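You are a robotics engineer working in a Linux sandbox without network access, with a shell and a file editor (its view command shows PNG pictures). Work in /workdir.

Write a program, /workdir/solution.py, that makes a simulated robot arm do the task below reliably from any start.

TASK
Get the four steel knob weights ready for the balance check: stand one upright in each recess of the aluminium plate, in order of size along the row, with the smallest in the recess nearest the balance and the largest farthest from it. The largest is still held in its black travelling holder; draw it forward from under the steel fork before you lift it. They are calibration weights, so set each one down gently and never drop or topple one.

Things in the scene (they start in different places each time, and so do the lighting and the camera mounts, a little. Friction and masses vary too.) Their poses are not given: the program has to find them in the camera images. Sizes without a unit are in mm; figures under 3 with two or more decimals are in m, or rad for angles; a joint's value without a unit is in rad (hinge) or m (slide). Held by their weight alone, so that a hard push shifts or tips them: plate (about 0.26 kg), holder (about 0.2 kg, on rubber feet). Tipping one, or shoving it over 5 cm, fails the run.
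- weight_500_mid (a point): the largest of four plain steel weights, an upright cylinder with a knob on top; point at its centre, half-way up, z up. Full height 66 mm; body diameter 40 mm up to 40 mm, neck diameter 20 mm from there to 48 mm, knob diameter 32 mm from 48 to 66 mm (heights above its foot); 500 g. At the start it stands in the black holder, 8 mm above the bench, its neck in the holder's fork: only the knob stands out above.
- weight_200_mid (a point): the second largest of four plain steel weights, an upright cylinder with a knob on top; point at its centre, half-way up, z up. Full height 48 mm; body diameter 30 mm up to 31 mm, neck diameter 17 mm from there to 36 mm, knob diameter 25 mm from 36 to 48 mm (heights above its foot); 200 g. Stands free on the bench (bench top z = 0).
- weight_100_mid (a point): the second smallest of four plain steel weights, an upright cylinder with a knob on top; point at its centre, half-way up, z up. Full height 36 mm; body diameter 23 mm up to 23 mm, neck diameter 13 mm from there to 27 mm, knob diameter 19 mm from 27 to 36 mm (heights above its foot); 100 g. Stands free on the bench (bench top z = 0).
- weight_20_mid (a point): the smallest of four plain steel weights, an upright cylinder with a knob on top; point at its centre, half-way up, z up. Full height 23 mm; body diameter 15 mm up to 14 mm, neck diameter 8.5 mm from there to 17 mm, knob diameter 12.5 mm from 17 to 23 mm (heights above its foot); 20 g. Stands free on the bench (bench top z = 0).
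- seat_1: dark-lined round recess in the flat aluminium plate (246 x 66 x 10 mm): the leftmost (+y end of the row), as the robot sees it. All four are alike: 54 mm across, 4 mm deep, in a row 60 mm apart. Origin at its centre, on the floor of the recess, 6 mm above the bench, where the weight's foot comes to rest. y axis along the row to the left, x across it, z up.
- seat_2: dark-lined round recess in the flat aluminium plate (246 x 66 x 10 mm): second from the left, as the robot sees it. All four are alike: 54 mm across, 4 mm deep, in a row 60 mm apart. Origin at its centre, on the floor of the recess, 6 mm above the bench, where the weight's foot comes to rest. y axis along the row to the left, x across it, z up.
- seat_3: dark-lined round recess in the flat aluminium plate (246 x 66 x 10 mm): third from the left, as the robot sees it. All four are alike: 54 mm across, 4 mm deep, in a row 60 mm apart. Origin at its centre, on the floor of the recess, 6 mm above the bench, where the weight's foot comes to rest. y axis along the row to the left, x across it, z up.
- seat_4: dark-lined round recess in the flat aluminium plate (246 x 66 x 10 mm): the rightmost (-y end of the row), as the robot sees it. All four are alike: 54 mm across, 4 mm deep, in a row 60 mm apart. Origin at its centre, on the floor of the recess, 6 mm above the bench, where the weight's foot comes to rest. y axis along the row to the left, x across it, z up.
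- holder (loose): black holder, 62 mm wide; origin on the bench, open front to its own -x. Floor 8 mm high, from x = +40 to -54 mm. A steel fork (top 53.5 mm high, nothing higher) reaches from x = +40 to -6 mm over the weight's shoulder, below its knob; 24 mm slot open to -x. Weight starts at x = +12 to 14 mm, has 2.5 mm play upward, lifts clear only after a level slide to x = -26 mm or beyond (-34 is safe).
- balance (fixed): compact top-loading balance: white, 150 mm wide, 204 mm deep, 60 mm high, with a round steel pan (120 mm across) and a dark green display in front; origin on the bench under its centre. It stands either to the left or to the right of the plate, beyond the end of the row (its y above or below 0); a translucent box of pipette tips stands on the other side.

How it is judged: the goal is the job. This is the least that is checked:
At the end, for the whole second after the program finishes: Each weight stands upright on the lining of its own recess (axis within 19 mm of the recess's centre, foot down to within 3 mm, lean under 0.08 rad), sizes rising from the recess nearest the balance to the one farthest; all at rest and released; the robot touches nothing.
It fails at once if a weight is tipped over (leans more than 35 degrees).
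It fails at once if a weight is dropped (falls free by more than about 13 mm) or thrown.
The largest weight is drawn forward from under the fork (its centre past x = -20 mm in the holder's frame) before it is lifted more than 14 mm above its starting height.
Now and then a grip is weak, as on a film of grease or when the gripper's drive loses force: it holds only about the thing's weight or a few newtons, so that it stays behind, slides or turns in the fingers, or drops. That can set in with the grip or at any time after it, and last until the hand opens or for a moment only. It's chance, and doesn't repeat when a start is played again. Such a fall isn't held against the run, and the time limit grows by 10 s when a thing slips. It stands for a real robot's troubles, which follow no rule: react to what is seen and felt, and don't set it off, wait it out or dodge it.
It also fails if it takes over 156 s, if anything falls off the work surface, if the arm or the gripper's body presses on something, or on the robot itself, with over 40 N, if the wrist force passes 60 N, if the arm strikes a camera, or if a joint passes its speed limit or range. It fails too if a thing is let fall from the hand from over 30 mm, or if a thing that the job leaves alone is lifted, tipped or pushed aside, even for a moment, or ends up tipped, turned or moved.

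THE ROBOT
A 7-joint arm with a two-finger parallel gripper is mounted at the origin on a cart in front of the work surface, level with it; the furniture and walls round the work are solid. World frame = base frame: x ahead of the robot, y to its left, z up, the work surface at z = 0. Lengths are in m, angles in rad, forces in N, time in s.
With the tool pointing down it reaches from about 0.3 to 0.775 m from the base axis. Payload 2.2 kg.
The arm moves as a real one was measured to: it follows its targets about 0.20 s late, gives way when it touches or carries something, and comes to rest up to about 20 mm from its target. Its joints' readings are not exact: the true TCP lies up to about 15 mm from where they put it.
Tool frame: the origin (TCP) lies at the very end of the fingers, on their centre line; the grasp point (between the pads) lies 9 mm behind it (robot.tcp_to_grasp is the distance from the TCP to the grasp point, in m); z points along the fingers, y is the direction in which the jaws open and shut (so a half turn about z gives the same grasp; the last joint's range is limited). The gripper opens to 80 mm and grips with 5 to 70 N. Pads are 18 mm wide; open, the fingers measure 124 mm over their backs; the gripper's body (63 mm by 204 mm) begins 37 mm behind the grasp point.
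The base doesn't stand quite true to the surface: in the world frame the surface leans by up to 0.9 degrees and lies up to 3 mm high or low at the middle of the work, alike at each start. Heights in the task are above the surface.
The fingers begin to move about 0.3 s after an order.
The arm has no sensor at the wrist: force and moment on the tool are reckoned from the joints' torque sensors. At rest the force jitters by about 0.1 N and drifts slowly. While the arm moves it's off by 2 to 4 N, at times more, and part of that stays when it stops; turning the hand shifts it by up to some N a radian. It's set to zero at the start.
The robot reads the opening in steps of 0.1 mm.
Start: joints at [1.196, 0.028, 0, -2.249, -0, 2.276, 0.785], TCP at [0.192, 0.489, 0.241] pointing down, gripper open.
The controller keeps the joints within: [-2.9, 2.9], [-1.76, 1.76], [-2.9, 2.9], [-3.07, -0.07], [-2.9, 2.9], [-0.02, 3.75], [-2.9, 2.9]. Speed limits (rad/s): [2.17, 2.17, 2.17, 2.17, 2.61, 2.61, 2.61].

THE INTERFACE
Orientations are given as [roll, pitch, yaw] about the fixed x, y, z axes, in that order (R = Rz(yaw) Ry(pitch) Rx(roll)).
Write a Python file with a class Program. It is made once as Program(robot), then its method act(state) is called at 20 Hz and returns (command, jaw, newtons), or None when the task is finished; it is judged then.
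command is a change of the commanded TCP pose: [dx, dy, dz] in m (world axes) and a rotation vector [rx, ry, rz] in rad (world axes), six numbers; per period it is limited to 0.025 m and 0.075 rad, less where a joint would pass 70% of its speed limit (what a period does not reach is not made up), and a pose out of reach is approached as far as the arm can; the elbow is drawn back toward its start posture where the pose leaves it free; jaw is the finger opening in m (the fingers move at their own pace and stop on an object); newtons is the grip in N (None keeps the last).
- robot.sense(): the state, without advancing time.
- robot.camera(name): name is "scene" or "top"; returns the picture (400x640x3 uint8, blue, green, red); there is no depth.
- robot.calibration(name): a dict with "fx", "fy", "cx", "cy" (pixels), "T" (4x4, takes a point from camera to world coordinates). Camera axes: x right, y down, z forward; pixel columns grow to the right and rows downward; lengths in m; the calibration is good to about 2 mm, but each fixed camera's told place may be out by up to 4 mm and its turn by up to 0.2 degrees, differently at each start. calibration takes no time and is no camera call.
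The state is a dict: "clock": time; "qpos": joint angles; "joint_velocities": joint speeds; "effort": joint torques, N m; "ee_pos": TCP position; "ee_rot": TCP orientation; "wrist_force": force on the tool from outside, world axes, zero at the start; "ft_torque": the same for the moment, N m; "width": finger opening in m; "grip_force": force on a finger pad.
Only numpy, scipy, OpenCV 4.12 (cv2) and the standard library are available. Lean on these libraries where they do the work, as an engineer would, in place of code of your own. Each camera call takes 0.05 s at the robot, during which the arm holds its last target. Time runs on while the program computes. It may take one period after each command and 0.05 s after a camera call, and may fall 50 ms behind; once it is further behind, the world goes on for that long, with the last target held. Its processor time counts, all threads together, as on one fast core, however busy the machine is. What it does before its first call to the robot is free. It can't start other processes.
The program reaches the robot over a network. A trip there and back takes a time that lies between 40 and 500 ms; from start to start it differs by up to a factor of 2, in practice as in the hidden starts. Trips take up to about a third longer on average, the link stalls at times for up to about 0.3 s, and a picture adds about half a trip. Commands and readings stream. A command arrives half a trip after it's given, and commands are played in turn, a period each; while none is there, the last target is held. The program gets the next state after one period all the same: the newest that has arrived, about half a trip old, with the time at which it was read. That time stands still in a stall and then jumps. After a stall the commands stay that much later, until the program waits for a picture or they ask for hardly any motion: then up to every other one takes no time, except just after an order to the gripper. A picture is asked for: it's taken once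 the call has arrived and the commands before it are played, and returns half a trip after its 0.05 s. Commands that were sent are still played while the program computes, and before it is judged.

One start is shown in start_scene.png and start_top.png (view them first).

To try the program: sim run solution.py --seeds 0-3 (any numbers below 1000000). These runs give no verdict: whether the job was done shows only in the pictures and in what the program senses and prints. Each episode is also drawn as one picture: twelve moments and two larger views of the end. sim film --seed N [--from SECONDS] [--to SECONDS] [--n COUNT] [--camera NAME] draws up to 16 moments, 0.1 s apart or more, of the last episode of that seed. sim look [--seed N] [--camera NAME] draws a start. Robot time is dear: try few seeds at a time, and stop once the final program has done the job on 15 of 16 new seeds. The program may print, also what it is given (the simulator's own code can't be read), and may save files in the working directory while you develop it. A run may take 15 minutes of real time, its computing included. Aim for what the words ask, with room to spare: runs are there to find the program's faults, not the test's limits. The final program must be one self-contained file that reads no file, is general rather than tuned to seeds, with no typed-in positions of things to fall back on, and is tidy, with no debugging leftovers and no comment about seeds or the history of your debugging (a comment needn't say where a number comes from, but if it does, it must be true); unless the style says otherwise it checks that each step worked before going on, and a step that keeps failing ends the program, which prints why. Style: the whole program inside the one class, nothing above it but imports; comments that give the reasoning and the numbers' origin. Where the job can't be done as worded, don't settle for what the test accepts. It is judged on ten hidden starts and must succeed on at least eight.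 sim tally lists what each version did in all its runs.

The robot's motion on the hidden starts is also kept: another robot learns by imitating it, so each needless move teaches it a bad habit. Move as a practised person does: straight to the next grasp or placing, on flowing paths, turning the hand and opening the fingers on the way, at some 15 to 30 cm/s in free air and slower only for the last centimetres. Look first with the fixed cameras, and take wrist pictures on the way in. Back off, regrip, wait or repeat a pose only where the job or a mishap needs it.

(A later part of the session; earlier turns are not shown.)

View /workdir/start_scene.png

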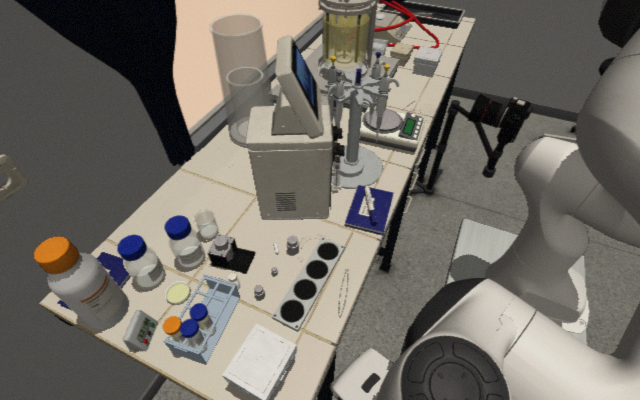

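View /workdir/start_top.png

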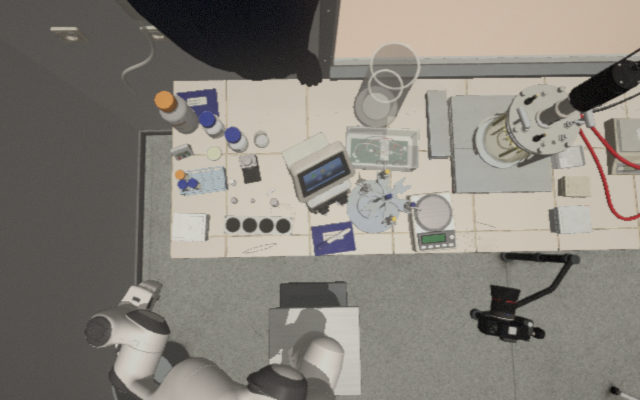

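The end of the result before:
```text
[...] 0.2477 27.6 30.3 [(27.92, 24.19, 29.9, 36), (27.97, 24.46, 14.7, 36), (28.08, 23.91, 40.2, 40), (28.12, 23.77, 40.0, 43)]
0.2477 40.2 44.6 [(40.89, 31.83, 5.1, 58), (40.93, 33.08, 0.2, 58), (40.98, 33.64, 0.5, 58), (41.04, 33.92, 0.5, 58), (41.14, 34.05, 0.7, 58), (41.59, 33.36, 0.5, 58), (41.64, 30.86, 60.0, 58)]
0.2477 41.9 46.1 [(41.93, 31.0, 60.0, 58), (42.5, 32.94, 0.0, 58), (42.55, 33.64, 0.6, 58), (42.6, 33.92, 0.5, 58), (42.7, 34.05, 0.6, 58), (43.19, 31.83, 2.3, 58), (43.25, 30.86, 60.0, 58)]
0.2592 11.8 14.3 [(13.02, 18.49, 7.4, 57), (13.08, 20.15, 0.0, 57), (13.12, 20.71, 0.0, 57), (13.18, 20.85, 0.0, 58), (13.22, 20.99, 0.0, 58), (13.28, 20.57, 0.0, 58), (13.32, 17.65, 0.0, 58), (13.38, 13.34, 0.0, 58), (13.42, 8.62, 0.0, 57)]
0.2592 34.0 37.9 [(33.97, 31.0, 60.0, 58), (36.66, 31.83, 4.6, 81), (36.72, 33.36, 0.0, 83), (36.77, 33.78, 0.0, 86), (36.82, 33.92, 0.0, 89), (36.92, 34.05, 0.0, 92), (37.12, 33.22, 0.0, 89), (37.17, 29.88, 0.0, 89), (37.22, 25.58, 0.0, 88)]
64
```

```bash
cd /workdir && wc solution.py && sed -n 1,420p solution.py
```

```bash
cd /workdir && sed -n '421,$p' solution.py
```

```bash
cd /workdir && cat devtail.py inj.py; sim tally
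```

```text
  895  5983 50328 solution.py
import itertools
from collections import deque, namedtuple

import cv2
import numpy as np
from scipy import ndimage, optimize
from scipy.spatial.transform import Rotation


class Program:
    """Stands four knob weights in the plate's recesses, the smallest nearest the balance.

    The two fixed cameras find everything from the start pose. One more look on the way to the
    first weight shows where the hand really is, which the joint readings tell only to 15 mm.
    Each weight is then carried low and straight to its recess and set down by feel.

    All positions are in the bench frame (z = height above the bench), in m, rad, N and s.
    A hand pose is [x, y, z, yaw], fingers down; at yaw 90 degrees the jaws open along x.
    """

    class Failure(Exception):
        """A step that cannot be completed; its text is printed and the program ends."""

    # Sizes are the task's. Each weight is held by its knob, so that it hangs upright and the
    # gripper's body passes over its neighbours. `tip` is the fingertips' height above the foot:
    # 4 to 6 mm clear of the shoulder or, for the largest, of the fork.
    Weight = namedtuple("Weight", "radius shoulder neck knob top tip newtons")
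    WEIGHTS = {20: Weight(.0075, .014, .017, .00625, .023, .018, 15),
               100: Weight(.0115, .023, .027, .0095, .036, .028, 25),
               200: Weight(.015, .031, .036, .0125, .048, .0365, 40),
               500: Weight(.020, .040, .048, .016, .066, .0515, 60)}
    SEAT_Z, PLATE_Z, FLOOR_Z, FORK_Z = .006, .010, .008, .0535
    LINING_Z = .009     # the height at which the two cameras agree on the dark lining's edge
    CAMERAS = ("scene", "top")
    PERIOD = .05
    TRIES = 4

    # The arm's Denavit-Hartenberg rows (a, d, alpha); they reproduce the reported TCP.
    LINKS = ((0, .333, 0), (0, 0, -np.pi / 2), (0, .316, np.pi / 2), (.0825, 0, np.pi / 2),
             (-.0825, .384, -np.pi / 2), (0, 0, np.pi / 2), (.088, 0, np.pi / 2))
    TO_FLANGE, TO_TCP = .107, .2192
    START = (.192, .489, .241, 1.196)
    # The arm acts like springs and dampers in its joints and at its flange, with dry friction
    # and a steady torque error in each joint. Fitted to logged moves.
    JOINT_SPRING = np.array([34, 40, 32, 30, 16, 26, 8.6])
    FLANGE_SPRING = np.array([340, 340, 340, 15, 15, 15])
    JOINT_DAMPER = np.array([5.9, 8.8, 7.3, 7.3, 4.4, 2.9, 1.5])
    FLANGE_DAMPER = np.array([22, 22, 22, 2, 2, 2])
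    FRICTION = np.array([.25, 1.16, .01, .83, .31, .64, .17])
    TORQUE_ERROR = np.array([-.22, 1.92, .23, -1.13, -.31, -.26, -.30])
    # The bench's lean and height, alike at each start, triangulated from its grout lines.
    BENCH_LEAN = Rotation.from_rotvec([-.010, .0075, 0]).as_matrix()
    BENCH_SHIFT = np.array([0, 0, -.0003])

    def __init__(self, robot):
        self.robot = robot
        self.state = robot.sense()
        self.joint_error = np.zeros(7)
        self.target = np.array(self.START)
        self.sent = (self.target[:3].copy(), self.fingers_down(self.target[3]))
        self.recent = deque([self.target], maxlen=18)   # 0.9 s: link delay, arm lag and a stall
        self.sliding = np.zeros(7)      # share of each joint's friction being made up for
        self.lead = np.zeros(6)         # command minus target
        self.trim = np.zeros(3)
        self.trimmed = np.zeros(3)      # axes under feedback; none that a contact holds
        self.load = 0.
        self.jaw, self.newtons = .08, 15
        self.cal = {}
        self.feet = {}                  # where each weight stands: [x, y, z of its foot]
        self.lean = np.zeros(2)         # of the weight being moved, if a mishap left it on a step
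        self.steps = self.job()

    def act(self, state):
        self.state = state
        try:
            next(self.steps)
        except StopIteration:
            return None
        except self.Failure as failure:
            print(f"Stopped: {failure}")
            return None
        return self.servo(), self.jaw, self.newtons

    # ------------------------------------------------------------------ the job

    def job(self):
        self.survey()
        yield from self.find_hand()
        # Smallest first: the bench is then clear for the largest, which can be carried low.
        for size in self.WEIGHTS:
            for _ in range(self.TRIES):
                trouble = yield from self.transfer(size)
                if not trouble:
                    break
                print(f"{size} g: {trouble}; looking again")
                yield from self.look_again(size)
                if self.is_seated(size):
                    break
            else:
                raise self.Failure(f"the {size} g weight is not in its recess after {self.TRIES} tries")
            print(f"{size} g seated at {self.state['clock']:.1f} s")
        yield from self.rise()
        yield from self.wait_until(lambda: self.tcp()[2] > self.target[2] - .01, 1.5)

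    def transfer(self, size):
        """Move one weight to its recess. Like its steps, returns None or what went wrong."""
        trouble = (yield from self.reach(size)) or (yield from self.grip(size))
        if not trouble and self.under_fork(size):
            trouble = yield from self.draw_out(size)
        return trouble or (yield from self.place(size))

    def reach(self, size):
        weight, foot = self.WEIGHTS[size], self.feet[size]
        tip = foot + np.r_[self.lean * (weight.tip + weight.top) / 2, weight.tip]
        in_holder = size == 500 and foot[2] == self.FLOOR_Z
        yaw = self.holder_yaw(self.in_holder(foot)[0]) if in_holder else self.choose_yaw(size, tip)
        height = self.height_over(self.way(tip, np.linspace(0, 1, 40)), .05)
        self.jaw, self.newtons, self.trimmed = self.opening(size), weight.newtons, np.ones(3)
        goal = np.r_[tip + [0, 0, .001], yaw]       # the arm runs on by about 1 mm
        yield from self.follow(self.arc(goal, height, turn_delay=.3 * in_holder))
        # The readings are late, so the last 5 mm are behind the hand before the fingers move.
        yield from self.wait_until(lambda: self.is_near(tip, .002, .005), 2.5)
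        self.trimmed = np.zeros(3)
        return None if self.is_near(tip, .004, .005) else "the hand did not get down round it"

    def grip(self, size):
        weight = self.WEIGHTS[size]
        for _ in range(self.TRIES):
            self.jaw = 0.
            yield from self.wait_until(lambda: self.state["width"] < 2 * weight.knob + .001, 2)
            firm = yield from self.wait_until(lambda: self.state["grip_force"] > .5 * weight.newtons, .3)
            if self.has_lost(size) or self.state["width"] > 2 * weight.radius + .002:
                return "the fingers did not close on it"
            if firm:
                self.tip_height = self.tcp()[2] - self.feet[size][2]
                return None
            print(f"{size} g: the grip feels weak; gripping again")
            yield from self.release(size)
        return "the grip stays weak"

    def draw_out(self, size):
        """Slide the largest weight along the holder's floor, to 6 mm past the safe point."""
        start, force, widths = self.tcp(), self.state["wrist_force"], []
        foot, end = self.feet[size], -.040
        travel = self.turn(self.holder[2]) @ [end - self.in_holder(foot)[0], 0]
        # The slight push down keeps the weight on the floor, where it holds the holder still.
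        leg = np.r_[travel, -.001, self.holder_yaw(end) - self.target[3]]

        def slipped():
            self.feet[size] = foot + np.r_[(self.tcp() - start)[:2], 0]
            # Once the grip has settled, it narrows only if the knob has shifted on the pads.
            widths.append(self.state["width"])
            return len(widths) > 5 and widths[-1] < widths[4] - .0001
        yield from self.follow(self.blend([(0, 1.1, leg)]), slipped)
        yield from self.wait_until(lambda: slipped() or not self.under_fork(size), 1.5)
        if slipped():
            return "it slipped while being drawn forward"
        # Sliding takes 2 to 4 N, and moving and turning the hand shift the reading by as much.
        if self.under_fork(size) or np.linalg.norm((self.state["wrist_force"] - force)[:2]) > 10:
            return "it caught in the holder"
        return None

    def place(self, size):
        weight, width = self.WEIGHTS[size], self.state["width"]
        # The pads right a leaning weight only in the jaws' direction; aim its foot at the centre.
        along_pads = self.turn(self.target[3])[:, 0]
        overhang = (self.lean @ along_pads) * along_pads * self.tip_height
        down = np.r_[self.seat(size) + overhang, self.SEAT_Z + self.tip_height]
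        # The target is 4 mm below the floor; pressing there pushes the hand 1.5 mm forward.
        path = self.carry_path(size, np.r_[down - [.0015, 0, .004], self.choose_yaw(size, down)])

        def lost():
            self.load = min(self.load + size * .00981 / 6, size * .00981)     # taken up in 0.3 s
            self.feet[size] = self.tcp() - [0, 0, self.tip_height]
            return self.has_lost(size)
        self.trimmed = np.array([1, 1, 0])
        held = yield from self.follow(path, lost)
        self.trimmed = np.zeros(3)
        landed = held and (yield from self.touch_down())
        if self.has_lost(size):
            return "it slipped out of the fingers"
        if not landed:
            raise self.Failure(f"the {size} g weight meets no floor in its recess")
        miss, shifted = self.tcp() - down, self.state["width"] < width - .001
        self.feet[size] = np.r_[self.tcp()[:2], self.SEAT_Z]
        yield from self.release(size)
        # The rim is 4 mm above the floor, so an early landing may be a landing on the rim.
        if shifted or miss[2] > .0025 or np.linalg.norm(miss[:2]) > .025 - weight.radius:
            return "it did not land as expected"
        return "it was picked up leaning" if self.lean.any() else None

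    def touch_down(self):
        """True once the hand has come to rest above its target: the weight holds it up."""
        for _ in range(4):
            yield from self.settle()
            if self.tcp()[2] > self.target[2] + .002:
                return True
            yield from self.follow(self.blend([(0, .4, [0, 0, -.003, 0])]))
            yield from itertools.repeat(None, 10)     # until the readings can show that step
        return False

    def release(self, size):
        """Take all push off the arm while the fingers are getting ready to open.

        A hand that still presses sinks as it lets go, and a fingertip that lands on the
        shoulder drags the weight aside.
        """
        width, load, sliding = self.state["width"], self.load, self.sliding
        rest = np.r_[self.tcp(), self.target[3]]
        push = self.target - rest
        self.jaw = self.opening(size)
        for share in (.7, .4, .15, 0):
            self.target, self.load, self.sliding = rest + share * push, share * load, share * sliding
            self.recent.append(self.target)     # not a move, so there is no friction to make up for
            yield
        if not (yield from self.wait_until(lambda: self.state["width"] > min(width + .003, self.jaw - .001), 2)):
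            raise self.Failure("the fingers do not open")

    def look_again(self, size):
        """After a mishap: let go, back off to where the arm hides nothing, and find things anew."""
        if self.has_lost(size):
            self.load = 0.      # the fingers stay shut for now: the weight may be right beside them
        elif self.jaw == 0:
            yield from self.release(size)
        yield from self.rise()
        self.jaw = self.opening(size)
        yield from self.follow(self.arc(np.array(self.START), self.START[2]))
        pictures = {name: self.robot.camera(name) for name in self.CAMERAS}
        self.plate = self.fit_pose("plate", self.plate_outline, pictures, self.plate)
        self.holder = self.fit_pose("holder", self.holder_outline, pictures, self.holder)
        self.feet[size], self.lean = self.find_dropped(pictures["scene"], size)

    def rise(self):
        """Straight up until the fingertips are above the tallest weight."""
        distance = self.PLATE_Z + self.WEIGHTS[500].top + .015 - self.target[2]
        if distance > 0:
            yield from self.follow(self.blend([(0, .35 + distance / .12, [0, 0, distance, 0])]))

    def seat(self, size):
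        row = self.recesses(self.plate)
        return (row if self.balance_left else row[::-1])[list(self.WEIGHTS).index(size)]

    def recesses(self, plate):
        """Their centres, from left to right, for the plate's [x, y, yaw]."""
        return plate[:2] + np.outer([.09, .03, -.03, -.09], self.turn(plate[2])[:, 1])

    def opening(self, size):
        return 2 * self.WEIGHTS[size].knob + .020

    def has_lost(self, size):
        return self.state["width"] < 2 * self.WEIGHTS[size].knob - .003

    def in_holder(self, point):
        return (point[:2] - self.holder[:2]) @ self.turn(self.holder[2])

    def under_fork(self, size):
        x, y = self.in_holder(self.feet[size])
        return size == 500 and x > -.033 and abs(y) < .03

    def is_seated(self, size):
        """Flat on the floor of its recess, and well within the 19 mm allowed."""
        off_centre = np.linalg.norm(self.feet[size][:2] - self.seat(size))
        return not self.lean.any() and off_centre < min(.026 - self.WEIGHTS[size].radius, .012)

    def is_near(self, point, sideways, vertically):
        miss = self.tcp() - point
        return np.linalg.norm(miss[:2]) < sideways and abs(miss[2]) < vertically

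    # ------------------------------------------------------------------ paths

    @staticmethod
    def holder_yaw(x):
        """The yaw at x in the holder. Tall things stand behind the holder and to its right; the
        gripper's body, 204 mm long, fits between them when it lies diagonally."""
        return np.radians(np.interp(x, [-.040, .013], [60, 42]))

    def choose_yaw(self, size, tip):
        """The yaw that keeps the gripper clear with the least turning.

        Only the bench between the robot, the plate and the holder is known to be free of tall
        things, so the gripper's body should also stay over that.
        """
        body, fingers = np.array([.0315, .102]), np.array([.011, self.opening(size) / 2 + .022])

        def cost(yaw):
            axes = self.turn(yaw)
            gap = .015
            for other, foot in self.feet.items():
                weight = self.WEIGHTS[other]
                above_tips = foot[2] + weight.top - tip[2]
                local = np.abs((foot[:2] - tip[:2]) @ axes)
                for half, bottom, radius in ((body, .046, weight.knob), (fingers, 0, weight.radius)):
                    if other != size and above_tips > bottom - .006:
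                        outside = local - half
                        gap = min(gap, np.linalg.norm(np.maximum(outside, 0)) + min(outside.max(), 0) - radius)
            stray = 0
            for half, allowed in ((body, .025), (fingers, .01)):
                corners = tip[:2] + (half * [[1, 1], [1, -1], [-1, 1], [-1, -1]]) @ axes.T
                stray += max(0, *(-cv2.pointPolygonTest(self.free_area, corner.tolist(), True) - allowed
                                  for corner in corners))
            return -3 * gap + stray + .012 * abs(yaw - self.target[3]) + .013 * abs(yaw - np.pi / 2)
        return min(np.radians(np.arange(30, 151, 3)), key=cost)

    def height_over(self, way, reach, carried=None):
        """A height 12 mm above whatever stands within `reach` of the points of `way`."""
        tops = [foot[2] + self.WEIGHTS[size].top for size, foot in self.feet.items() if size != carried
                and np.linalg.norm(way - foot[:2], axis=1).min() < reach + self.WEIGHTS[size].radius]
        return max(tops, default=self.PLATE_Z) + .012

    def way(self, goal, share, bow=0.):
        """Points at these shares of the way to `goal`; `bow` bends its last part to the left."""
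        line, share = goal[:2] - self.target[:2], share[:, None]
        left = np.array([-line[1], line[0]]) / max(np.linalg.norm(line), .05)
        return self.target[:2] + share * line + 9.5 * share ** 3 * (1 - share) * bow * left

    def carry_path(self, size, goal):
        """As low as the other weights allow, passing beside them where a slight bend will do."""
        weight = self.WEIGHTS[size]

        def height(bow):
            way = self.way(goal, np.linspace(0, 1, 40), bow)
            # 20 mm up, a weight that stays behind is out of the fingers before they move on.
            # At 28 mm, one that has slid down the whole of its knob still clears the plate.
            foot = max(self.feet[size][2] + .02, .028, self.height_over(way, weight.radius + .01, size))
            return max(foot + self.tip_height, self.height_over(way, weight.knob + .03, size))
        bow = min((0, .01, -.01, .02, -.02), key=lambda bow: height(bow) + .4 * abs(bow))
        return self.arc(goal, height(bow), bow, turn_delay=-.2, creep=.011)

    def arc(self, goal, height, bow=0., turn_delay=0., creep=0.):
        """Up to `height`, across and down in one flowing move; the last `creep` at 15 mm/s."""
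        height = max(height, goal[2])
        rise, fall = height - self.target[2], height - goal[2] - creep
        distance, turn = np.linalg.norm(goal[:2] - self.target[:2]), goal[3] - self.target[3]
        # These times give peaks of 0.2 to 0.3 m/s across and at most 1.2 rad/s.
        cross_time = max(.35 + distance / .18, 1.6 * abs(turn))
        rise_time, fall_time = .35 + abs(rise) / .12, .4 + fall / (.08 if creep else .11)
        if rise > 0:
            # The way across starts once the hand is nearly at its height, or above all weights.
            cross_start = .65 * min(rise_time, .35 + max(.11 - self.target[2], 0) / .12)
        else:
            cross_start, rise_time = 0, cross_time
        fall_start = cross_start + cross_time - .3
        legs = [(0, rise_time, [0, 0, rise, 0]), (cross_start, cross_time, [1, 0, 0, 0]),
                (max(cross_start + turn_delay, 0), cross_time, [0, 0, 0, turn])]
        if fall > 0:
            legs.append((fall_start, fall_time, [0, 0, -fall, 0]))
        if creep:
            legs.append((fall_start + fall_time - .55, 1.35, [0, 0, -creep, 0]))
        path = self.blend(legs)
        path[:, :2] = self.way(goal, path[:, 0] - self.target[0], bow)    # x held the share of the way
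        return path

    def blend(self, legs):
        """Targets, a period apart, from overlapping minimum-jerk legs (start, duration, change)."""
        end = max(start + duration for start, duration, _ in legs)
        times = np.arange(self.PERIOD, end + self.PERIOD, self.PERIOD)[:, None]
        path = self.target
        for start, duration, change in legs:
            u = np.clip((times - start) / duration, 0, 1)
            path = path + u ** 3 * (10 - 15 * u + 6 * u * u) * np.asarray(change)
        return path

    def follow(self, path, stop=lambda: False):
        """Play a path; if `stop` says so, brake and return False."""
        step = np.zeros(4)
        for target in path:
            if stop():
                for share in (.7, .4, .15):
                    self.target = self.target + share * step
                    yield
                return False
            step, self.target = target - self.target, target
            yield
        return True

    def wait_until(self, condition, seconds):
        deadline = self.state["clock"] + seconds
        while not condition():
            if self.state["clock"] > deadline:
                return False
            yield
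        return True

    def settle(self):
        """Wait until the hand's height has held within 0.3 mm for 0.25 s of the robot's clock."""
        since, height = self.state["clock"], self.tcp()[2]
        while self.state["clock"] - since < .25:
            yield
            if abs(self.tcp()[2] - height) > .0003:
                since, height = self.state["clock"], self.tcp()[2]

    # ------------------------------------------------------------------ the arm

    @staticmethod
    def turn(angle):
        return np.array([[np.cos(angle), -np.sin(angle)], [np.sin(angle), np.cos(angle)]])

    @staticmethod
    def fingers_down(yaw):
        return Rotation.from_euler("xyz", [np.pi, 0, yaw])

    def kinematics(self, joints, length=TO_TCP):
        """Position, axes and Jacobian, in the world frame, of a point on the hand's axis."""
        frame, origins, axes = np.eye(4), [], []
        for (a, d, alpha), angle in zip(self.LINKS, joints):
            ca, sa, c, s = np.cos(alpha), np.sin(alpha), np.cos(angle), np.sin(angle)
            frame = frame @ [[c, -s, 0, a], [s * ca, c * ca, -sa, -d * sa],
                             [s * sa, c * sa, ca, d * ca], [0, 0, 0, 1]]
            origins.append(frame[:3, 3])
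            axes.append(frame[:3, 2])
        point = frame[:3, 3] + length * frame[:3, 2]
        jacobian = np.vstack([np.cross(axes, point - np.array(origins)).T, np.transpose(axes)])
        return point, frame[:3, :3] @ Rotation.from_euler("z", -np.pi / 4).as_matrix(), jacobian

    def hand(self, joints):
        """The TCP and the tool's axes in the bench frame."""
        point, axes, _ = self.kinematics(joints)
        return (point - self.BENCH_SHIFT) @ self.BENCH_LEAN, self.BENCH_LEAN.T @ axes

    def tcp(self):
```

```text
        return self.hand(self.state["qpos"] + self.joint_error)[0]

    def servo(self):
        """The command that brings the true hand to the target.

        With 0.4 s or more of delay feedback must be slow, so the command leads the target by as
        much as friction, torque error and load will hold the arm back (up to 15 mm), and
        feedback only trims what remains.
        """
        # The model is taken at the target, since the joints' readings are out of date.
        tcp, joints = self.tcp(), self.state["qpos"]
        joints = joints + np.linalg.pinv(self.kinematics(joints)[2]) @ np.r_[self.target[:3] - tcp, 0, 0, 0]
        jacobian, at_flange = self.kinematics(joints)[2], self.kinematics(joints, self.TO_FLANGE)[2]
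        step = self.target - self.recent[-1]
        self.recent.append(self.target)
        # Friction is taken to reverse over 6 mrad of a joint's travel.
        travel = np.linalg.pinv(jacobian) @ [*step[:3], 0, 0, step[3]]
        self.sliding = np.clip(self.sliding + travel / .003, -1, 1)
        stiffness = np.diag(self.JOINT_SPRING) + at_flange.T * self.FLANGE_SPRING @ at_flange
        damping = np.diag(self.JOINT_DAMPER) + at_flange.T * self.FLANGE_DAMPER @ at_flange
        # Damping delays some directions more than others, which bends paths; make it 0.15 s for all.
        torque = (self.FRICTION * self.sliding - self.TORQUE_ERROR + jacobian[2] * self.load
                  + (damping - .15 * stiffness) @ travel / self.PERIOD)
        lead = jacobian @ (np.linalg.solve(stiffness, torque) - self.joint_error)
        self.lead += .6 * (lead - self.lead)

        # An axis is off only by what lies outside the range of its recent targets, so the delay
        # need not be known. The trim belongs to one place, and fades on the way to the next.
        recent = np.array(self.recent)[:, :3]
        error = np.clip(tcp, recent.min(axis=0), recent.max(axis=0)) - tcp
        if np.ptp(recent[:, :2], axis=0).max() > .03:
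            self.trim *= .9
        else:
            self.trim = np.clip(self.trim + .07 * self.trimmed * np.clip(error, -.004, .004), -.008, .008)

        position = self.BENCH_LEAN @ self.target[:3] + self.BENCH_SHIFT + self.lead[:3] + self.trim
        rotation = (Rotation.from_rotvec(self.lead[3:]) * Rotation.from_matrix(self.BENCH_LEAN)
                    * self.fingers_down(self.target[3]))
        command = np.r_[position - self.sent[0], (rotation * self.sent[1].inv()).as_rotvec()]
        self.sent = (position, rotation)
        return command

    # ------------------------------------------------------------------ cameras

    def project(self, name, points):
        cal = self.cal[name]
        local = (np.asarray(points, float) - cal["T"][:3, 3]) @ cal["T"][:3, :3]
        return local[..., :2] / local[..., 2:] * [cal["fx"], cal["fy"]] + [cal["cx"], cal["cy"]]

    def on_plane(self, name, pixels, z):
        """The [x, y] at height z that each pixel sees."""
        cal = self.cal[name]
        slopes = (np.asarray(pixels, float) - [cal["cx"], cal["cy"]]) / [cal["fx"], cal["fy"]]
        rays, eye = slopes @ cal["T"][:3, :2].T + cal["T"][:3, 2], cal["T"][:3, 3]
        return eye[:2] + rays[..., :2] * (z - eye[2]) / rays[..., 2:]

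    def plan_view(self, name, image, low, high, z, step):
        """The picture resampled on the plane at height z; rows run along x, columns along y."""
        x, y = np.mgrid[low[0]:high[0]:step, low[1]:high[1]:step]
        pixels = self.project(name, np.dstack([x, y, np.full_like(x, z)])).astype(np.float32)
        return cv2.remap(image, pixels, None, cv2.INTER_LINEAR, borderMode=cv2.BORDER_REPLICATE)

    @staticmethod
    def grey(image):
        return cv2.cvtColor(image, cv2.COLOR_BGR2GRAY).astype(np.float32)

    def outline(self, name, points, tangents, outwards):
        """Pixels of points on a thing's edge, and the edge's outward normals in the picture."""
        pixels = self.project(name, points)
        along = self.project(name, points + 1e-3 * tangents) - pixels
        normals = along[:, ::-1] * [1, -1] / np.linalg.norm(along, axis=1, keepdims=True)
        outward = self.project(name, points + 1e-3 * outwards) - pixels
        return pixels, normals * np.sign(np.sum(normals * outward, axis=1, keepdims=True))

    def circle(self, name, centre, radius, axes):
        angles = np.linspace(0, 2 * np.pi, 48, endpoint=False)[:, None]
        outwards = np.cos(angles) * axes[:, 0] + np.sin(angles) * axes[:, 1]
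        return self.outline(name, centre + radius * outwards, np.cross(axes[:, 2], outwards), outwards)

    def straight_edges(self, name, edges, origin, axes, count):
        """The outline of edges given as (from, to, outward) in a thing's own frame."""
        first, last, outwards = np.array(edges, float).transpose(1, 0, 2) @ axes.T
        points = origin + np.linspace(first, last, count, axis=1).reshape(-1, 3)
        return self.outline(name, points, np.repeat(last - first, count, 0), np.repeat(outwards, count, 0))

    @staticmethod
    def contrast(grey, pixels, normals):
        """How much darker it is inside an outline than outside.

        The root keeps one bright stretch from outvoting the rest of the outline.
        """
        outside, inside = (cv2.remap(grey, (pixels + gap * normals).reshape(-1, len(normals), 2).astype(np.float32),
                                     None, cv2.INTER_CUBIC, borderMode=cv2.BORDER_REPLICATE) for gap in (.8, -.8))
        step = outside - inside
        return np.mean(np.sign(step) * (np.sqrt(np.abs(step) + 4) - 2), axis=1)

    def match_outline(self, grey, outline, reach):
        """The shift, to a tenth of a pixel, that lays an outline round a dark thing; its score."""
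        pixels, normals = outline
        shift = np.zeros(2)
        for span, step in ((reach, .5), (.6, .1)):
            steps = np.arange(-span, span + step / 2, step)
            shifts = shift + np.dstack(np.meshgrid(steps, steps)).reshape(-1, 2)
            scores = self.contrast(grey, pixels + shifts[:, None], normals)
            shift = shifts[scores.argmax()]
        return shift, scores.max()

    # ------------------------------------------------------------------ finding things

    def survey(self):
        to_world = np.eye(4)
        to_world[:3, :3], to_world[:3, 3] = self.BENCH_LEAN, self.BENCH_SHIFT
        for name in self.CAMERAS:
            cal = self.robot.calibration(name)
            self.cal[name] = {**cal, "T": np.linalg.solve(to_world, cal["T"])}
        pictures = {name: self.robot.camera(name) for name in self.CAMERAS}
        self.first_picture = pictures["scene"]
        self.find_plate(pictures)
        self.balance_left = self.balance_is_left(pictures["top"])
        self.find_holder(pictures)
        self.find_weights(pictures["scene"])
        corners = self.holder[:2] + np.array([[.04, .031], [.04, -.031]]) @ self.turn(self.holder[2]).T
        ends = self.plate[:2] + np.outer([-.123, .123], self.turn(self.plate[2])[:, 1])
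        self.free_area = cv2.convexHull(np.vstack(
            [[0, 0], ends, corners, *(foot[:2] for foot in self.feet.values())]).astype(np.float32))

    def find_plate(self, pictures):
        """Four dark discs in a row; they also bring the two cameras into agreement."""
        z = self.LINING_Z
        grey = {name: self.grey(picture) for name, picture in pictures.items()}
        low, step = np.array([.28, -.5]), .003
        view = self.plan_view("top", grey["top"], low, [.8, .55], z, step)
        disc = (np.hypot(*np.mgrid[-12:13, -12:13]) * step > .027).astype(np.float32)
        match = cv2.matchTemplate(view, disc, cv2.TM_CCOEFF_NORMED)
        spots = low + step * (12 + np.argwhere((match == ndimage.maximum_filter(match, 9)) & (match > .5)))
        rows = [np.linspace(left, right, 4) for left, right in itertools.permutations(spots, 2)
                if left[1] > right[1] and abs(np.linalg.norm(left - right) - .18) < .01]
        misses = [np.linalg.norm(row[:, None] - spots, axis=2).min(axis=1).max() for row in rows]
        if min(misses, default=1) > .007:
            raise self.Failure("the plate's four recesses are not to be seen")
        centres = np.c_[rows[np.argmin(misses)], np.full(4, z)]
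        seen = {name: [self.project(name, centre)
                       + self.match_outline(grey[name], self.circle(name, centre, .027, np.eye(3)), 7)[0]
                       for centre in centres] for name in self.CAMERAS}
        told = {name: self.cal[name]["T"] for name in self.CAMERAS}
        spread = np.tile([.002] * 3 + [.0015] * 3, 2)     # half the stated calibration errors

        def misfit(x):
            for name, change in zip(self.CAMERAS, x[:12].reshape(2, 6)):
                pose = told[name].copy()
                pose[:3, 3] += change[:3]
                pose[:3, :3] = Rotation.from_rotvec(change[3:]).as_matrix() @ pose[:3, :3]
                self.cal[name]["T"] = pose
            self.plate = x[12:]
            model = np.c_[self.recesses(self.plate), centres[:, 2]]
            errors = [self.project(name, model) - seen[name] for name in self.CAMERAS]
            return np.r_[x[:12] / spread, np.ravel(errors) / .15]
        misfit(optimize.least_squares(misfit, np.r_[np.zeros(12), centres[:, :2].mean(axis=0), 0], x_scale=.002).x)

    def plate_outline(self, name, pose):
        circles = [self.circle(name, np.r_[centre, self.LINING_Z], .027, np.eye(3)) for centre in self.recesses(pose)]
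        return [np.vstack(part) for part in zip(*circles)]

    def balance_is_left(self, picture):
        """By its green display, beyond one end of the row; the box of tips shows no green."""
        middle, step = self.plate[:2], .003
        low = middle - [.13, .75]
        view = self.plan_view("top", cv2.blur(picture, (3, 3)), low, middle + [.1, .45], .04, step).astype(float)
        green = view[..., 1] > 1.15 * view[..., [0, 2]].max(axis=2) + 4
        sideways = low[1] + step * np.nonzero(green)[1] - middle[1]
        left, right = np.sum(sideways > .123), np.sum(sideways < -.123)
        if max(left, right) < 40 + 2 * min(left, right):
            raise self.Failure("the balance's display is not to be seen")
        return left > right

    def holder_outline(self, name, pose):
        """The holder's edges that this camera sees against the bench."""
        # Black things look about half a millimetre smaller all round than they are.
        side = np.sign((self.cal[name]["T"][:2, 3] - pose[:2]) @ self.turn(pose[2])[:, 1]) * .0305
        edges = [((-.0535, -.027, .001), (-.0535, .027, .001), (-1, 0, 0)),
                 ((-.05, side, .001), (.036, side, .001), (0, side, 0)),
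                 ((-.05, -side, self.FLOOR_Z), (-.014, -side, self.FLOOR_Z), (0, -side, 0))]
        return self.straight_edges(name, edges, [*pose[:2], 0], Rotation.from_euler("z", pose[2]).as_matrix(), 14)

    def find_holder(self, pictures):
        """Its floor is the darkest 50 mm patch behind the plate; its edges give the pose."""
        grey, step = self.grey(pictures["scene"]), .002
        low = self.plate[:2] + [.06, -.2]
        view = ndimage.uniform_filter(self.plan_view("scene", grey, low, low + [.28, .4], .004, step), 25)
        darkest = low + step * np.array(np.unravel_index(view.argmin(), view.shape))
        guesses = []
        for yaw in np.arange(-.7, .71, .1):
            pose = np.r_[darkest + self.turn(yaw) @ [.02, 0], yaw]
            shift, score = self.match_outline(grey, self.holder_outline("scene", pose), 11)
            guesses.append((score, *self.on_plane("scene", self.project("scene", [*pose[:2], 0]) + shift, 0), yaw))
        self.holder = self.fit_pose("holder", self.holder_outline, pictures, np.array(max(guesses)[1:]))
        self.feet[500] = np.r_[self.holder[:2] + self.turn(self.holder[2]) @ [.013, 0], self.FLOOR_Z]

    def fit_pose(self, thing, outline, pictures, guess):
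        """The [x, y, yaw] near `guess` at which a dark outline best fits both pictures."""
        grey = {name: self.grey(picture) for name, picture in pictures.items()}
        fit = optimize.minimize(
            lambda pose: -sum(self.contrast(grey[name], *outline(name, pose))[0] for name in grey),
            guess, method="Nelder-Mead",
            options={"initial_simplex": guess + np.vstack([np.zeros(3), np.diag([.002, .002, .04])]),
                     "xatol": 1e-4, "fatol": 1e-2})
        if -fit.fun < 6:
            raise self.Failure(f"the {thing} is not to be seen")
        return fit.x

    def features(self, picture):
        """Brightness, and blueness beyond the bench's own hue.

        Shadows keep the bench's hue, so blueness tells steel from shadow; brightness tells it
        from the bench where the light is so strong that hues wash out.
        """
        picture = picture.astype(np.float32)
        blueness = picture[..., 0] - self.bench_hue * picture[..., 1:].mean(axis=2)
        return np.dstack([picture.mean(axis=2), 5 * blueness]).astype(np.float32)

    def weight_layers(self, ground, size, foot, light, lean=np.zeros(2)):
        """Each pixel's share of: background, own shadow, top, shoulder, side, shading of the side.

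        `ground` holds the pixels' places on the foot's plane, where the scene camera sees every
        level circle as a circle and every cylinder as a swept one. `light` is the shadow's
        length per unit of height.
        """
        weight, eye = self.WEIGHTS[size], self.cal["scene"]["T"][:3, 3]
        away, drop = foot[:2] - eye[:2], eye[2] - foot[2]
        ground = ground - foot[:2]

        def swept(first, last, radius):
            line = last - first
            share = np.clip((ground - first) @ line / (line @ line + 1e-12), 0, 1)
            distance = np.linalg.norm(ground - first - share[:, None] * line, axis=1)
            return .5 + .5 * np.tanh((radius - distance) / .0017)     # the picture's blur

        def cylinder(bottom, top, radius):
            near, far = drop / (drop - bottom), drop / (drop - top)
            return swept(near * (away + lean * bottom) - away, far * (away + lean * top) - away,
                         radius * (near + far) / 2)
        knob, top = cylinder(weight.neck, weight.top, weight.knob), cylinder(weight.top, weight.top, weight.knob)
        whole = np.maximum(cylinder(0, weight.shoulder, weight.radius), knob)
        shoulder = np.maximum(cylinder(weight.shoulder, weight.shoulder, weight.radius) - knob, 0)
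        side = np.maximum(whole - top - shoulder, 0)
        across = ground @ [-away[1], away[0]] / np.linalg.norm(away) / weight.radius
        shadow = np.maximum(swept(0 * light, weight.shoulder * light, weight.radius),
                            swept(weight.neck * light, weight.top * light, weight.knob))
        return np.c_[1 - whole, (1 - whole) * shadow, top, shoulder, side, side * across]

    def weight_mask(self, size, foot, margin):
        """The pixels that a weight covers, and `margin` pixels round it."""
        weight = self.WEIGHTS[size]
        angles = np.linspace(0, 2 * np.pi, 16)[:, None]
        ring = weight.radius * np.hstack([np.cos(angles), np.sin(angles), 0 * angles])
        return self.hull_mask(foot + np.vstack([ring, ring + [0, 0, weight.top]]), margin)

    def hull_mask(self, points, margin):
        hull = cv2.convexHull(np.rint(self.project("scene", points)).astype(np.int32))
        mask = cv2.fillConvexPoly(np.zeros(self.first_picture.shape[:2], np.uint8), hull, 1)
        return cv2.polylines(mask, [hull], True, 1, 2 * margin + 1) > 0

    def holder_mask(self, xs, ys, zs, margin=0):
        """The pixels of a box given in the holder's frame."""
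        box = np.array(list(itertools.product(xs, ys, zs)))
        return self.hull_mask(np.c_[self.holder[:2] + box[:, :2] @ self.turn(self.holder[2]).T, box[:, 2]], margin)

    def find_weights(self, picture):
        """The three free weights, on the bench between the plate and the holder."""
        middle = self.plate[:2]
        low, high = middle + [.035, -.16], np.array([self.holder[0] - .04, middle[1] + .16])
        bench = np.median(self.plan_view("scene", picture, low, high, 0, .004).reshape(-1, 3), axis=0)
        self.bench_hue = bench[0] / bench[1:].mean()
        features = self.features(picture)
        sides = (-.031, .031)
        floor = self.holder_mask((-.054, .04), sides, (0, self.FLOOR_Z), 1)
        holder = floor | self.holder_mask((-.006, .04), sides, (0, self.FORK_Z), 1)
        self.empty = features.copy()
        features[holder] = bench.mean(), 0
        features[features[..., 0] > bench.mean() + 15] = bench.mean(), 0    # white things are not steel
        self.steel = None
        for size in (200, 100, 20):
            fits = [(likeness, *self.fit_weight(features, ~holder, size, spot))
                    for likeness, spot in self.weight_spots(features, size, low, high)]
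            likeness, explained, foot, colours = max(fits, key=lambda fit: fit[0] + fit[1])
            if likeness + explained < 1.1:
                raise self.Failure(f"the {size} g weight is not to be seen")
            self.feet[size] = foot
            if self.steel is None:
                self.steel = colours
            self.empty[self.weight_mask(size, foot, 1)] = colours[0]
        # With the largest painted out too, this is the empty scene that find_dropped needs.
        largest = self.weight_mask(500, self.feet[500], 0)
        self.empty[largest & holder] = np.median(self.empty[floor], axis=0)
        self.empty[largest & self.holder_mask((-.006, .04), sides, [self.FORK_Z])] = self.steel[2]

    def weight_spots(self, features, size, low, high):
        """The three likeliest places of a weight, by its silhouette in both features."""
        step, half = .0015, 36
        view = self.plan_view("scene", features, low - half * step, high + half * step, 0, step)
        middle = np.r_[(low + high) / 2, 0]
        ground = middle[:2] + step * np.mgrid[-half:half + 1, -half:half + 1].reshape(2, -1).T
        layers = self.weight_layers(ground, size, middle, np.zeros(2)).reshape(2 * half + 1, 2 * half + 1, -1)
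        mask = (ndimage.distance_transform_edt(layers[..., 0] > .5) < 6).astype(np.float32)
        match = 0
        for channel, shades in enumerate(([1, 0, .75, .7, .4, 0], [0, 0, 1, 1, .7, 0])):
            likeness = cv2.matchTemplate(view[..., channel], (layers @ shades).astype(np.float32),
                                         cv2.TM_CCOEFF_NORMED, mask=mask)
            match = match + np.clip(np.nan_to_num(likeness, posinf=0), 0, 1) ** 2
        peaks = np.argwhere(match == ndimage.maximum_filter(match, 15))
        spots = sorted(((match[tuple(peak)], low + step * peak) for peak in peaks), key=lambda spot: -spot[0])
        return [(likeness, spot) for likeness, spot in spots[:8]
                if all(np.linalg.norm(spot - foot[:2]) > .035 for foot in self.feet.values())][:3]

    def fit_weight(self, features, usable, size, spot):
        """Fit place, shadow and colours; returns the share of variance explained, foot, colours.

        The colours are drawn toward those of the first weight found, which keeps the few pixels
        of a small one from being taken for shadow.
        """
        rows, columns = np.nonzero(self.weight_mask(size, np.r_[spot, 0], 3) & usable)
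        ground, seen = self.on_plane("scene", np.c_[columns, rows], 0), features[rows, columns].astype(float)
        usual, pull = (np.zeros((6, 2)), .001) if self.steel is None else (self.steel, 6)

        def colours(x):
            layers = self.weight_layers(ground, size, np.r_[x[:2], 0], x[2:])
            return layers, np.linalg.solve(layers.T @ layers + pull * np.eye(6), layers.T @ seen + pull * usual)

        def misfit(x):
            layers, shades = colours(x)
            return np.r_[(layers @ shades - seen).ravel(), np.sqrt(pull) * (shades - usual).ravel(), 10 * x[2:]]
        guesses = [np.r_[spot, .6 * self.turn(angle)[0]] for angle in np.arange(8) * np.pi / 4]
        fit = optimize.least_squares(misfit, min(guesses, key=lambda x: np.sum(misfit(x) ** 2)),
                                     x_scale=[.001, .001, .1, .1], ftol=1e-3, max_nfev=15)
        return 1 - 2 * fit.cost / np.sum((seen - seen.mean(axis=0)) ** 2), np.r_[fit.x[:2], 0], colours(fit.x)[1]

    def rest(self, size, place):
        """How a weight rests with its foot at this place: [x, y, z of the foot], and its lean
        (sideways shift per unit of height), which is zero unless it straddles a step."""
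        radius, upright = self.WEIGHTS[size].radius, np.zeros(2)
        inward = min(self.recesses(self.plate) - place, key=np.linalg.norm)
        off_centre = np.linalg.norm(inward)
        if off_centre <= .027 - radius:
            return np.r_[place, self.SEAT_Z], upright
        # It tips into the recess about the chord where the foot's circle crosses the rim.
        chord = (.027 ** 2 - off_centre ** 2 - radius ** 2) / (2 * off_centre)
        if chord > 0:
            slope = (self.PLATE_Z - self.SEAT_Z) / (radius + chord)
            return np.r_[place, self.SEAT_Z + slope * radius], slope * inward / off_centre
        axes = self.turn(self.plate[2])
        across, along = (place - self.plate[:2]) @ axes
        beyond = abs(across) - .033
        if abs(along) < .123 and beyond <= 0:
            return np.r_[place, self.PLATE_Z], upright
        if abs(along) < .123 and beyond < radius:
            slope = self.PLATE_Z / (radius + beyond)
            return np.r_[place, slope * radius], slope * np.sign(across) * axes[:, 0]
        x, y = self.in_holder(place)
        return np.r_[place, self.FLOOR_Z if -.054 < x < .04 and abs(y) < .031 else 0], upright

    def find_dropped(self, picture, size):
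        """Near where the hand last had it: the place where drawing the weight over the empty
        scene explains most of what has changed since the first picture. Returns foot and lean."""
        features = self.features(picture)
        usable = ~self.holder_mask((-.006, .04), (.012, .031), (0, self.FORK_Z))    # it hides what is behind
        for other, foot in self.feet.items():
            if other != size:
                usable &= ~self.weight_mask(other, foot, 0)
        last = self.feet[size]
        window = np.argwhere(self.weight_mask(size, last, 5))[:, ::-1] - self.project("scene", last)

        def gain(place):
            foot, lean = self.rest(size, place)
            pixels = np.clip(np.rint(window + self.project("scene", foot)).astype(int), 0, [639, 399])
            pixels = pixels[usable[pixels[:, 1], pixels[:, 0]]]
            seen, empty = features[pixels[:, 1], pixels[:, 0]], self.empty[pixels[:, 1], pixels[:, 0]]
            layers = self.weight_layers(self.on_plane("scene", pixels, foot[2]), size, foot, np.zeros(2), lean)
            behind, steel = layers[:, :1] * empty, layers[:, 2:] @ self.steel[2:]
            before, lit, shaded = (np.minimum(np.linalg.norm(seen - model, axis=1), 60).sum()
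                                   for model in (empty, behind + steel, behind + .6 * steel))
            return before - min(lit, shaded)
        # A loss is felt up to 0.3 s late, by when the hand may have gone 9 cm.
        offsets = np.mgrid[-.09:.091:.005, -.09:.091:.005].reshape(2, -1).T
        places = sorted(last[:2] + offsets[np.linalg.norm(offsets, axis=1) < .095], key=gain)
        # The gain jumps where the weight would begin to lean, so refine from several places.
        fit = min((optimize.minimize(lambda place: -gain(place), start, method="Nelder-Mead",
                                     options={"initial_simplex": start + [[0, 0], [.002, 0], [0, .002]],
                                              "xatol": 2e-4, "fatol": 5})
                   for start in places[-5:]), key=lambda fit: fit.fun)
        foot, lean = self.rest(size, fit.x)
        if -fit.fun < 4 * np.sum(self.weight_mask(size, foot, 0) & usable):
            raise self.Failure(f"the {size} g weight is not to be seen standing anywhere near")
        return foot, lean

    # ------------------------------------------------------------------ finding the hand

    def find_hand(self):
        """Pause once on the way in, and fit the joint readings' errors to two pictures."""
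        self.jaw = self.opening(20)
        for pose in self.showing_poses()[:self.TRIES]:
            yield from self.follow(self.arc(pose, pose[2]))
            yield from itertools.repeat(None, 4)      # the arm's lag
            looks = {}
            for name in reversed(self.CAMERAS):
                looks[name] = (self.grey(self.robot.camera(name)), self.robot.sense()["qpos"])
            if self.fit_hand(looks, self.robot.sense()["width"]):
                return
        raise self.Failure("the cameras do not show the hand")

    def showing_poses(self):
        """Poses just short of the first weight, the best first: the scene camera looks at the
        black pads edge-on there, against bright bench."""
        brightness = ndimage.minimum_filter(self.grey(self.first_picture), 9)
        eye, first = self.cal["scene"]["T"][:2, 3], self.feet[20][:2]
        ranked = []
        for offset in itertools.product(np.arange(-.08, -.019, .01), np.arange(-.02, .041, .01)):
            tip = np.r_[first + offset, .085]
            yaw = np.arctan2(*(eye - tip[:2])[::-1])
            pads = tip + np.outer([-1, 1], [-np.sin(yaw), np.cos(yaw), 0]) * (self.jaw / 2 + .004)
            columns, rows = np.rint(self.project("scene", pads)).astype(int).T
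            ranked.append((min(brightness[rows, columns].min(), 130) - 400 * np.linalg.norm(offset), *tip, yaw))
        return np.array(sorted(ranked, reverse=True))[::2, 1:]

    def wrist_cap(self, joints, outward=0.):
        """Centre and axes of the round dark cap on top of the wrist.

        Its lean, and its radius below, were measured in pictures; its distance from the TCP by
        touching things of known height.
        """
        tcp, axes = self.hand(joints)
        wrist = axes @ Rotation.from_euler("z", np.pi / 4 - joints[6]).as_matrix()
        return tcp + wrist @ [outward, 0, -.2932], wrist @ Rotation.from_euler("y", -.207).as_matrix()

    def pad_outline(self, joints, width):
        """Sides and tips of the two pads (8 mm thick), on the face toward the scene camera."""
        tcp, axes = self.hand(joints)
        near = .009 * np.sign(axes[:, 0] @ (self.cal["scene"]["T"][:3, 3] - tcp))
        edges = []
        for side in (-1, 1):
            inner, outer = side * width / 2, side * (width / 2 + .008)
            tip = ((near, inner + side * .002, 0), (near, outer - side * .002, 0), (0, 0, 1))
            edges += [((near, inner, -.002), (near, inner, -.016), (0, -side, 0)),
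                      ((near, outer, -.002), (near, outer, -.016), (0, side, 0)), tip, tip]
        return self.straight_edges("scene", edges, tcp, axes, 4)

    def fit_hand(self, looks, width):
        """The cap, in both cameras, gives the height. The pads give the place, in the same camera
        that placed the weights, so that its calibration error drops out."""
        caps, pads = {}, []
        for name, (grey, joints) in looks.items():
            centre, axes = self.wrist_cap(joints)
            shift, score = self.match_outline(grey, self.circle(name, centre, .0338, axes), 14)
            if score < 3:
                return False
            caps[name] = self.project(name, centre) + shift
        grey, joints = looks["scene"]

        def misfit(x):
            """x: the joints' errors, and how far the leaning cap sits off the hand's axis."""
            errors = [self.project(name, self.wrist_cap(looks[name][1] + x[:7], x[7])[0]) - caps[name] for name in caps]
            errors += [self.project("scene", self.hand(joints + x[:7])[0]) - pixel for pixel in pads]
            return np.r_[x / .004, np.ravel(errors) / .25]
        x = optimize.least_squares(misfit, np.zeros(8), x_scale=.004).x
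        pixels, normals = self.pad_outline(joints + x[:7], width)
        # With all but the darkest greys cut off, a shadow's edge cannot pass for the pads' tips.
        columns, rows = np.rint(pixels).astype(int).T
        black = np.median(ndimage.minimum_filter(grey, 7)[rows, columns])
        rough, score = self.match_outline(np.minimum(grey, black + 45), (pixels, normals), 4)
        fine, _ = self.match_outline(grey, (pixels + rough, normals), .5)
        pads.append(self.project("scene", self.hand(joints + x[:7])[0]) + rough + fine)
        fit = optimize.least_squares(misfit, x, x_scale=.004)
        if score < 2 or np.abs(fit.fun[8:]).max() > 6:
            return False
        self.joint_error = fit.x[:7]
        return True
```

```text

import pickle, time
Base=Program
class Program(Base):
    EXTRA=None
    def __init__(s,robot):
        s.tip_height=0;s.log=[];s.pics=[];s.ev=[]
        class Rb:
            def __getattr__(_,n): return getattr(robot,n)
            def camera(_,n):
                im=robot.camera(n);s.pics.append((n,im,robot.sense(),robot.calibration(n)));return im
        super().__init__(Rb())
    def job(s):
        try: yield from super().job()
        except s.Failure as e: print('Stopped',e)
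        s.tend=s.state['clock']
        yield from s.follow(s.arc(np.array(s.START),s.START[2]))
        im=s.robot.camera('scene');s.robot.camera('top')
        for size in s.WEIGHTS:
            seat=s.seat(size)
            try: f,ln=Base.find_dropped(s,im,size);print(size,'final off-centre',((f[:2]-seat)*1000).round(1),'LEANING' if ln.any() else '')
            except s.Failure as e: print(e)
        h=s.fit_pose('holder',s.holder_outline,{n:p for n,p,_,_ in s.pics[-2:]},s.holder);print('holder moved',((h-s.holder)*1000).round(1),'joint err',(s.joint_error*1000).round(1))
        print('plate moved',((s.fit_pose('plate',s.plate_outline,{n:p for n,p,_,_ in s.pics[-2:]},s.plate)-s.plate)*1000).round(1))
        pickle.dump((s.log,s.pics),open('/workdir/ex/r_%d_%.4f.pkl'%(time.time(),s.pics[0][3]['T'][0,3]),'wb'))
    def grip(s,size):
        r=yield from super().grip(size)
        print(size,'pick t%.1f'%s.state['clock'],((s.tcp()-s.feet[size]-[0,0,s.WEIGHTS[size].tip])*1000).round(1),'w',round(s.state['width']*1000,1),'yaw',round(np.degrees(s.target[3])),r or '');return r
    def release(s,size):
        seat=s.seat(size)
        print(size,'down t%.1f'%s.state['clock'],((s.tcp()-[*seat,.006+s.tip_height])*1000).round(1),'w',round(s.state['width']*1000,1),'F',s.state['wrist_force'].round(1))
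        yield from super().release(size)
        s.relz=(s.state['clock'],s.tcp()[2],size)
    def act(s,state):
        r=super().act(state)
        if getattr(s,'relz',None) and state['clock']>s.relz[0]+.15:
            print('   after release: pad force',round(state['grip_force'],1),'dz',round((s.tcp()[2]-s.relz[1])*1000,1));s.relz=None
        s.log.append((state,s.sent[0].copy(),s.sent[1].as_rotvec(),s.target.copy(),s.tcp(),s.trim.copy(),s.jaw,s.load));return r

B2=Program
class Program(B2):
    def place(s,size):
        if size in FAULT and FAULT[size][0]=='place': s.arm=[size,*FAULT.pop(size)[1:]]
        s.off=OFF.pop(size,0) if size not in FAULT else 0
        r=yield from super().place(size)
        if np.any(s.off): r=r or 'forced'
        s.off=0;return r
    def seat(s,size): return super().seat(size)+getattr(s,'off',0)
    def draw_out(s,size):
        if size in FAULT and FAULT[size][0]=='slide': s.arm=[size,*FAULT.pop(size)[1:]]
        return (yield from super().draw_out(size))
    def has_lost(s,size): return super().has_lost(size)
    def find_dropped(s,im,size):
        f=super().find_dropped(im,size);print('   found',size,(f[0]*1000).round(1),f[1].round(2),'from',(s.feet[size]*1000).round());return f
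    def act(s,state):
        r=super().act(state);a=getattr(s,'arm',None)
        if r and a:
            a[1]-=1
            if -a[2]<a[1]<=0: return r[0],2*s.WEIGHTS[a[0]].knob+.002,r[2]
        return r
version 1, probe.py: 2 runs, on seeds 0-1; peak wrist force 0 N, highest fall 0 mm, largest shift of a thing to be left alone 0 mm
version 2, probe.py: 22 runs, on seeds 2-11,20,23,25,33,44-45,52,56,65,67-68,70; peak wrist force 0 N, highest fall 0 mm, largest shift of a thing to be left alone 0 mm
version 3, exp1.py: 1 runs, on seeds 0; peak wrist force 1 N, highest fall 0 mm, largest shift of a thing to be left alone 0 mm
version 4, exp2.py: 4 runs, on seeds 0-3; peak wrist force 6 N, highest fall 0 mm, largest shift of a thing to be left alone 0 mm
version 5, dev.py: 2 runs, on seeds 0-1; peak wrist force 14 N, highest fall 0 mm, largest shift of a thing to be left alone 1 mm
version 6, dev.py: 4 runs, on seeds 20,25,52,70; peak wrist force 6 N, highest fall 0 mm, largest shift of a thing to be left alone 1 mm
version 7, dev.py: 4 runs, on seeds 2-3,52,70; peak wrist force 6 N, highest fall 0 mm, largest shift of a thing to be left alone 0 mm
version 8, devi.py: 1 runs, on seeds 4; peak wrist force 6 N, highest fall 0 mm, largest shift of a thing to be left alone 0 mm
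version 9, devi.py: 1 runs, on seeds 5; peak wrist force 6 N, highest fall 18 mm, largest shift of a thing to be left alone 0 mm
version 10, devi.py: 1 runs, on seeds 5; peak wrist force 6 N, highest fall 0 mm, largest shift of a thing to be left alone 0 mm
version 11, devi.py: 1 runs, on seeds 6; peak wrist force 6 N, highest fall 13 mm, largest shift of a thing to be left alone 0 mm
The program as it stands hasn't run.
```

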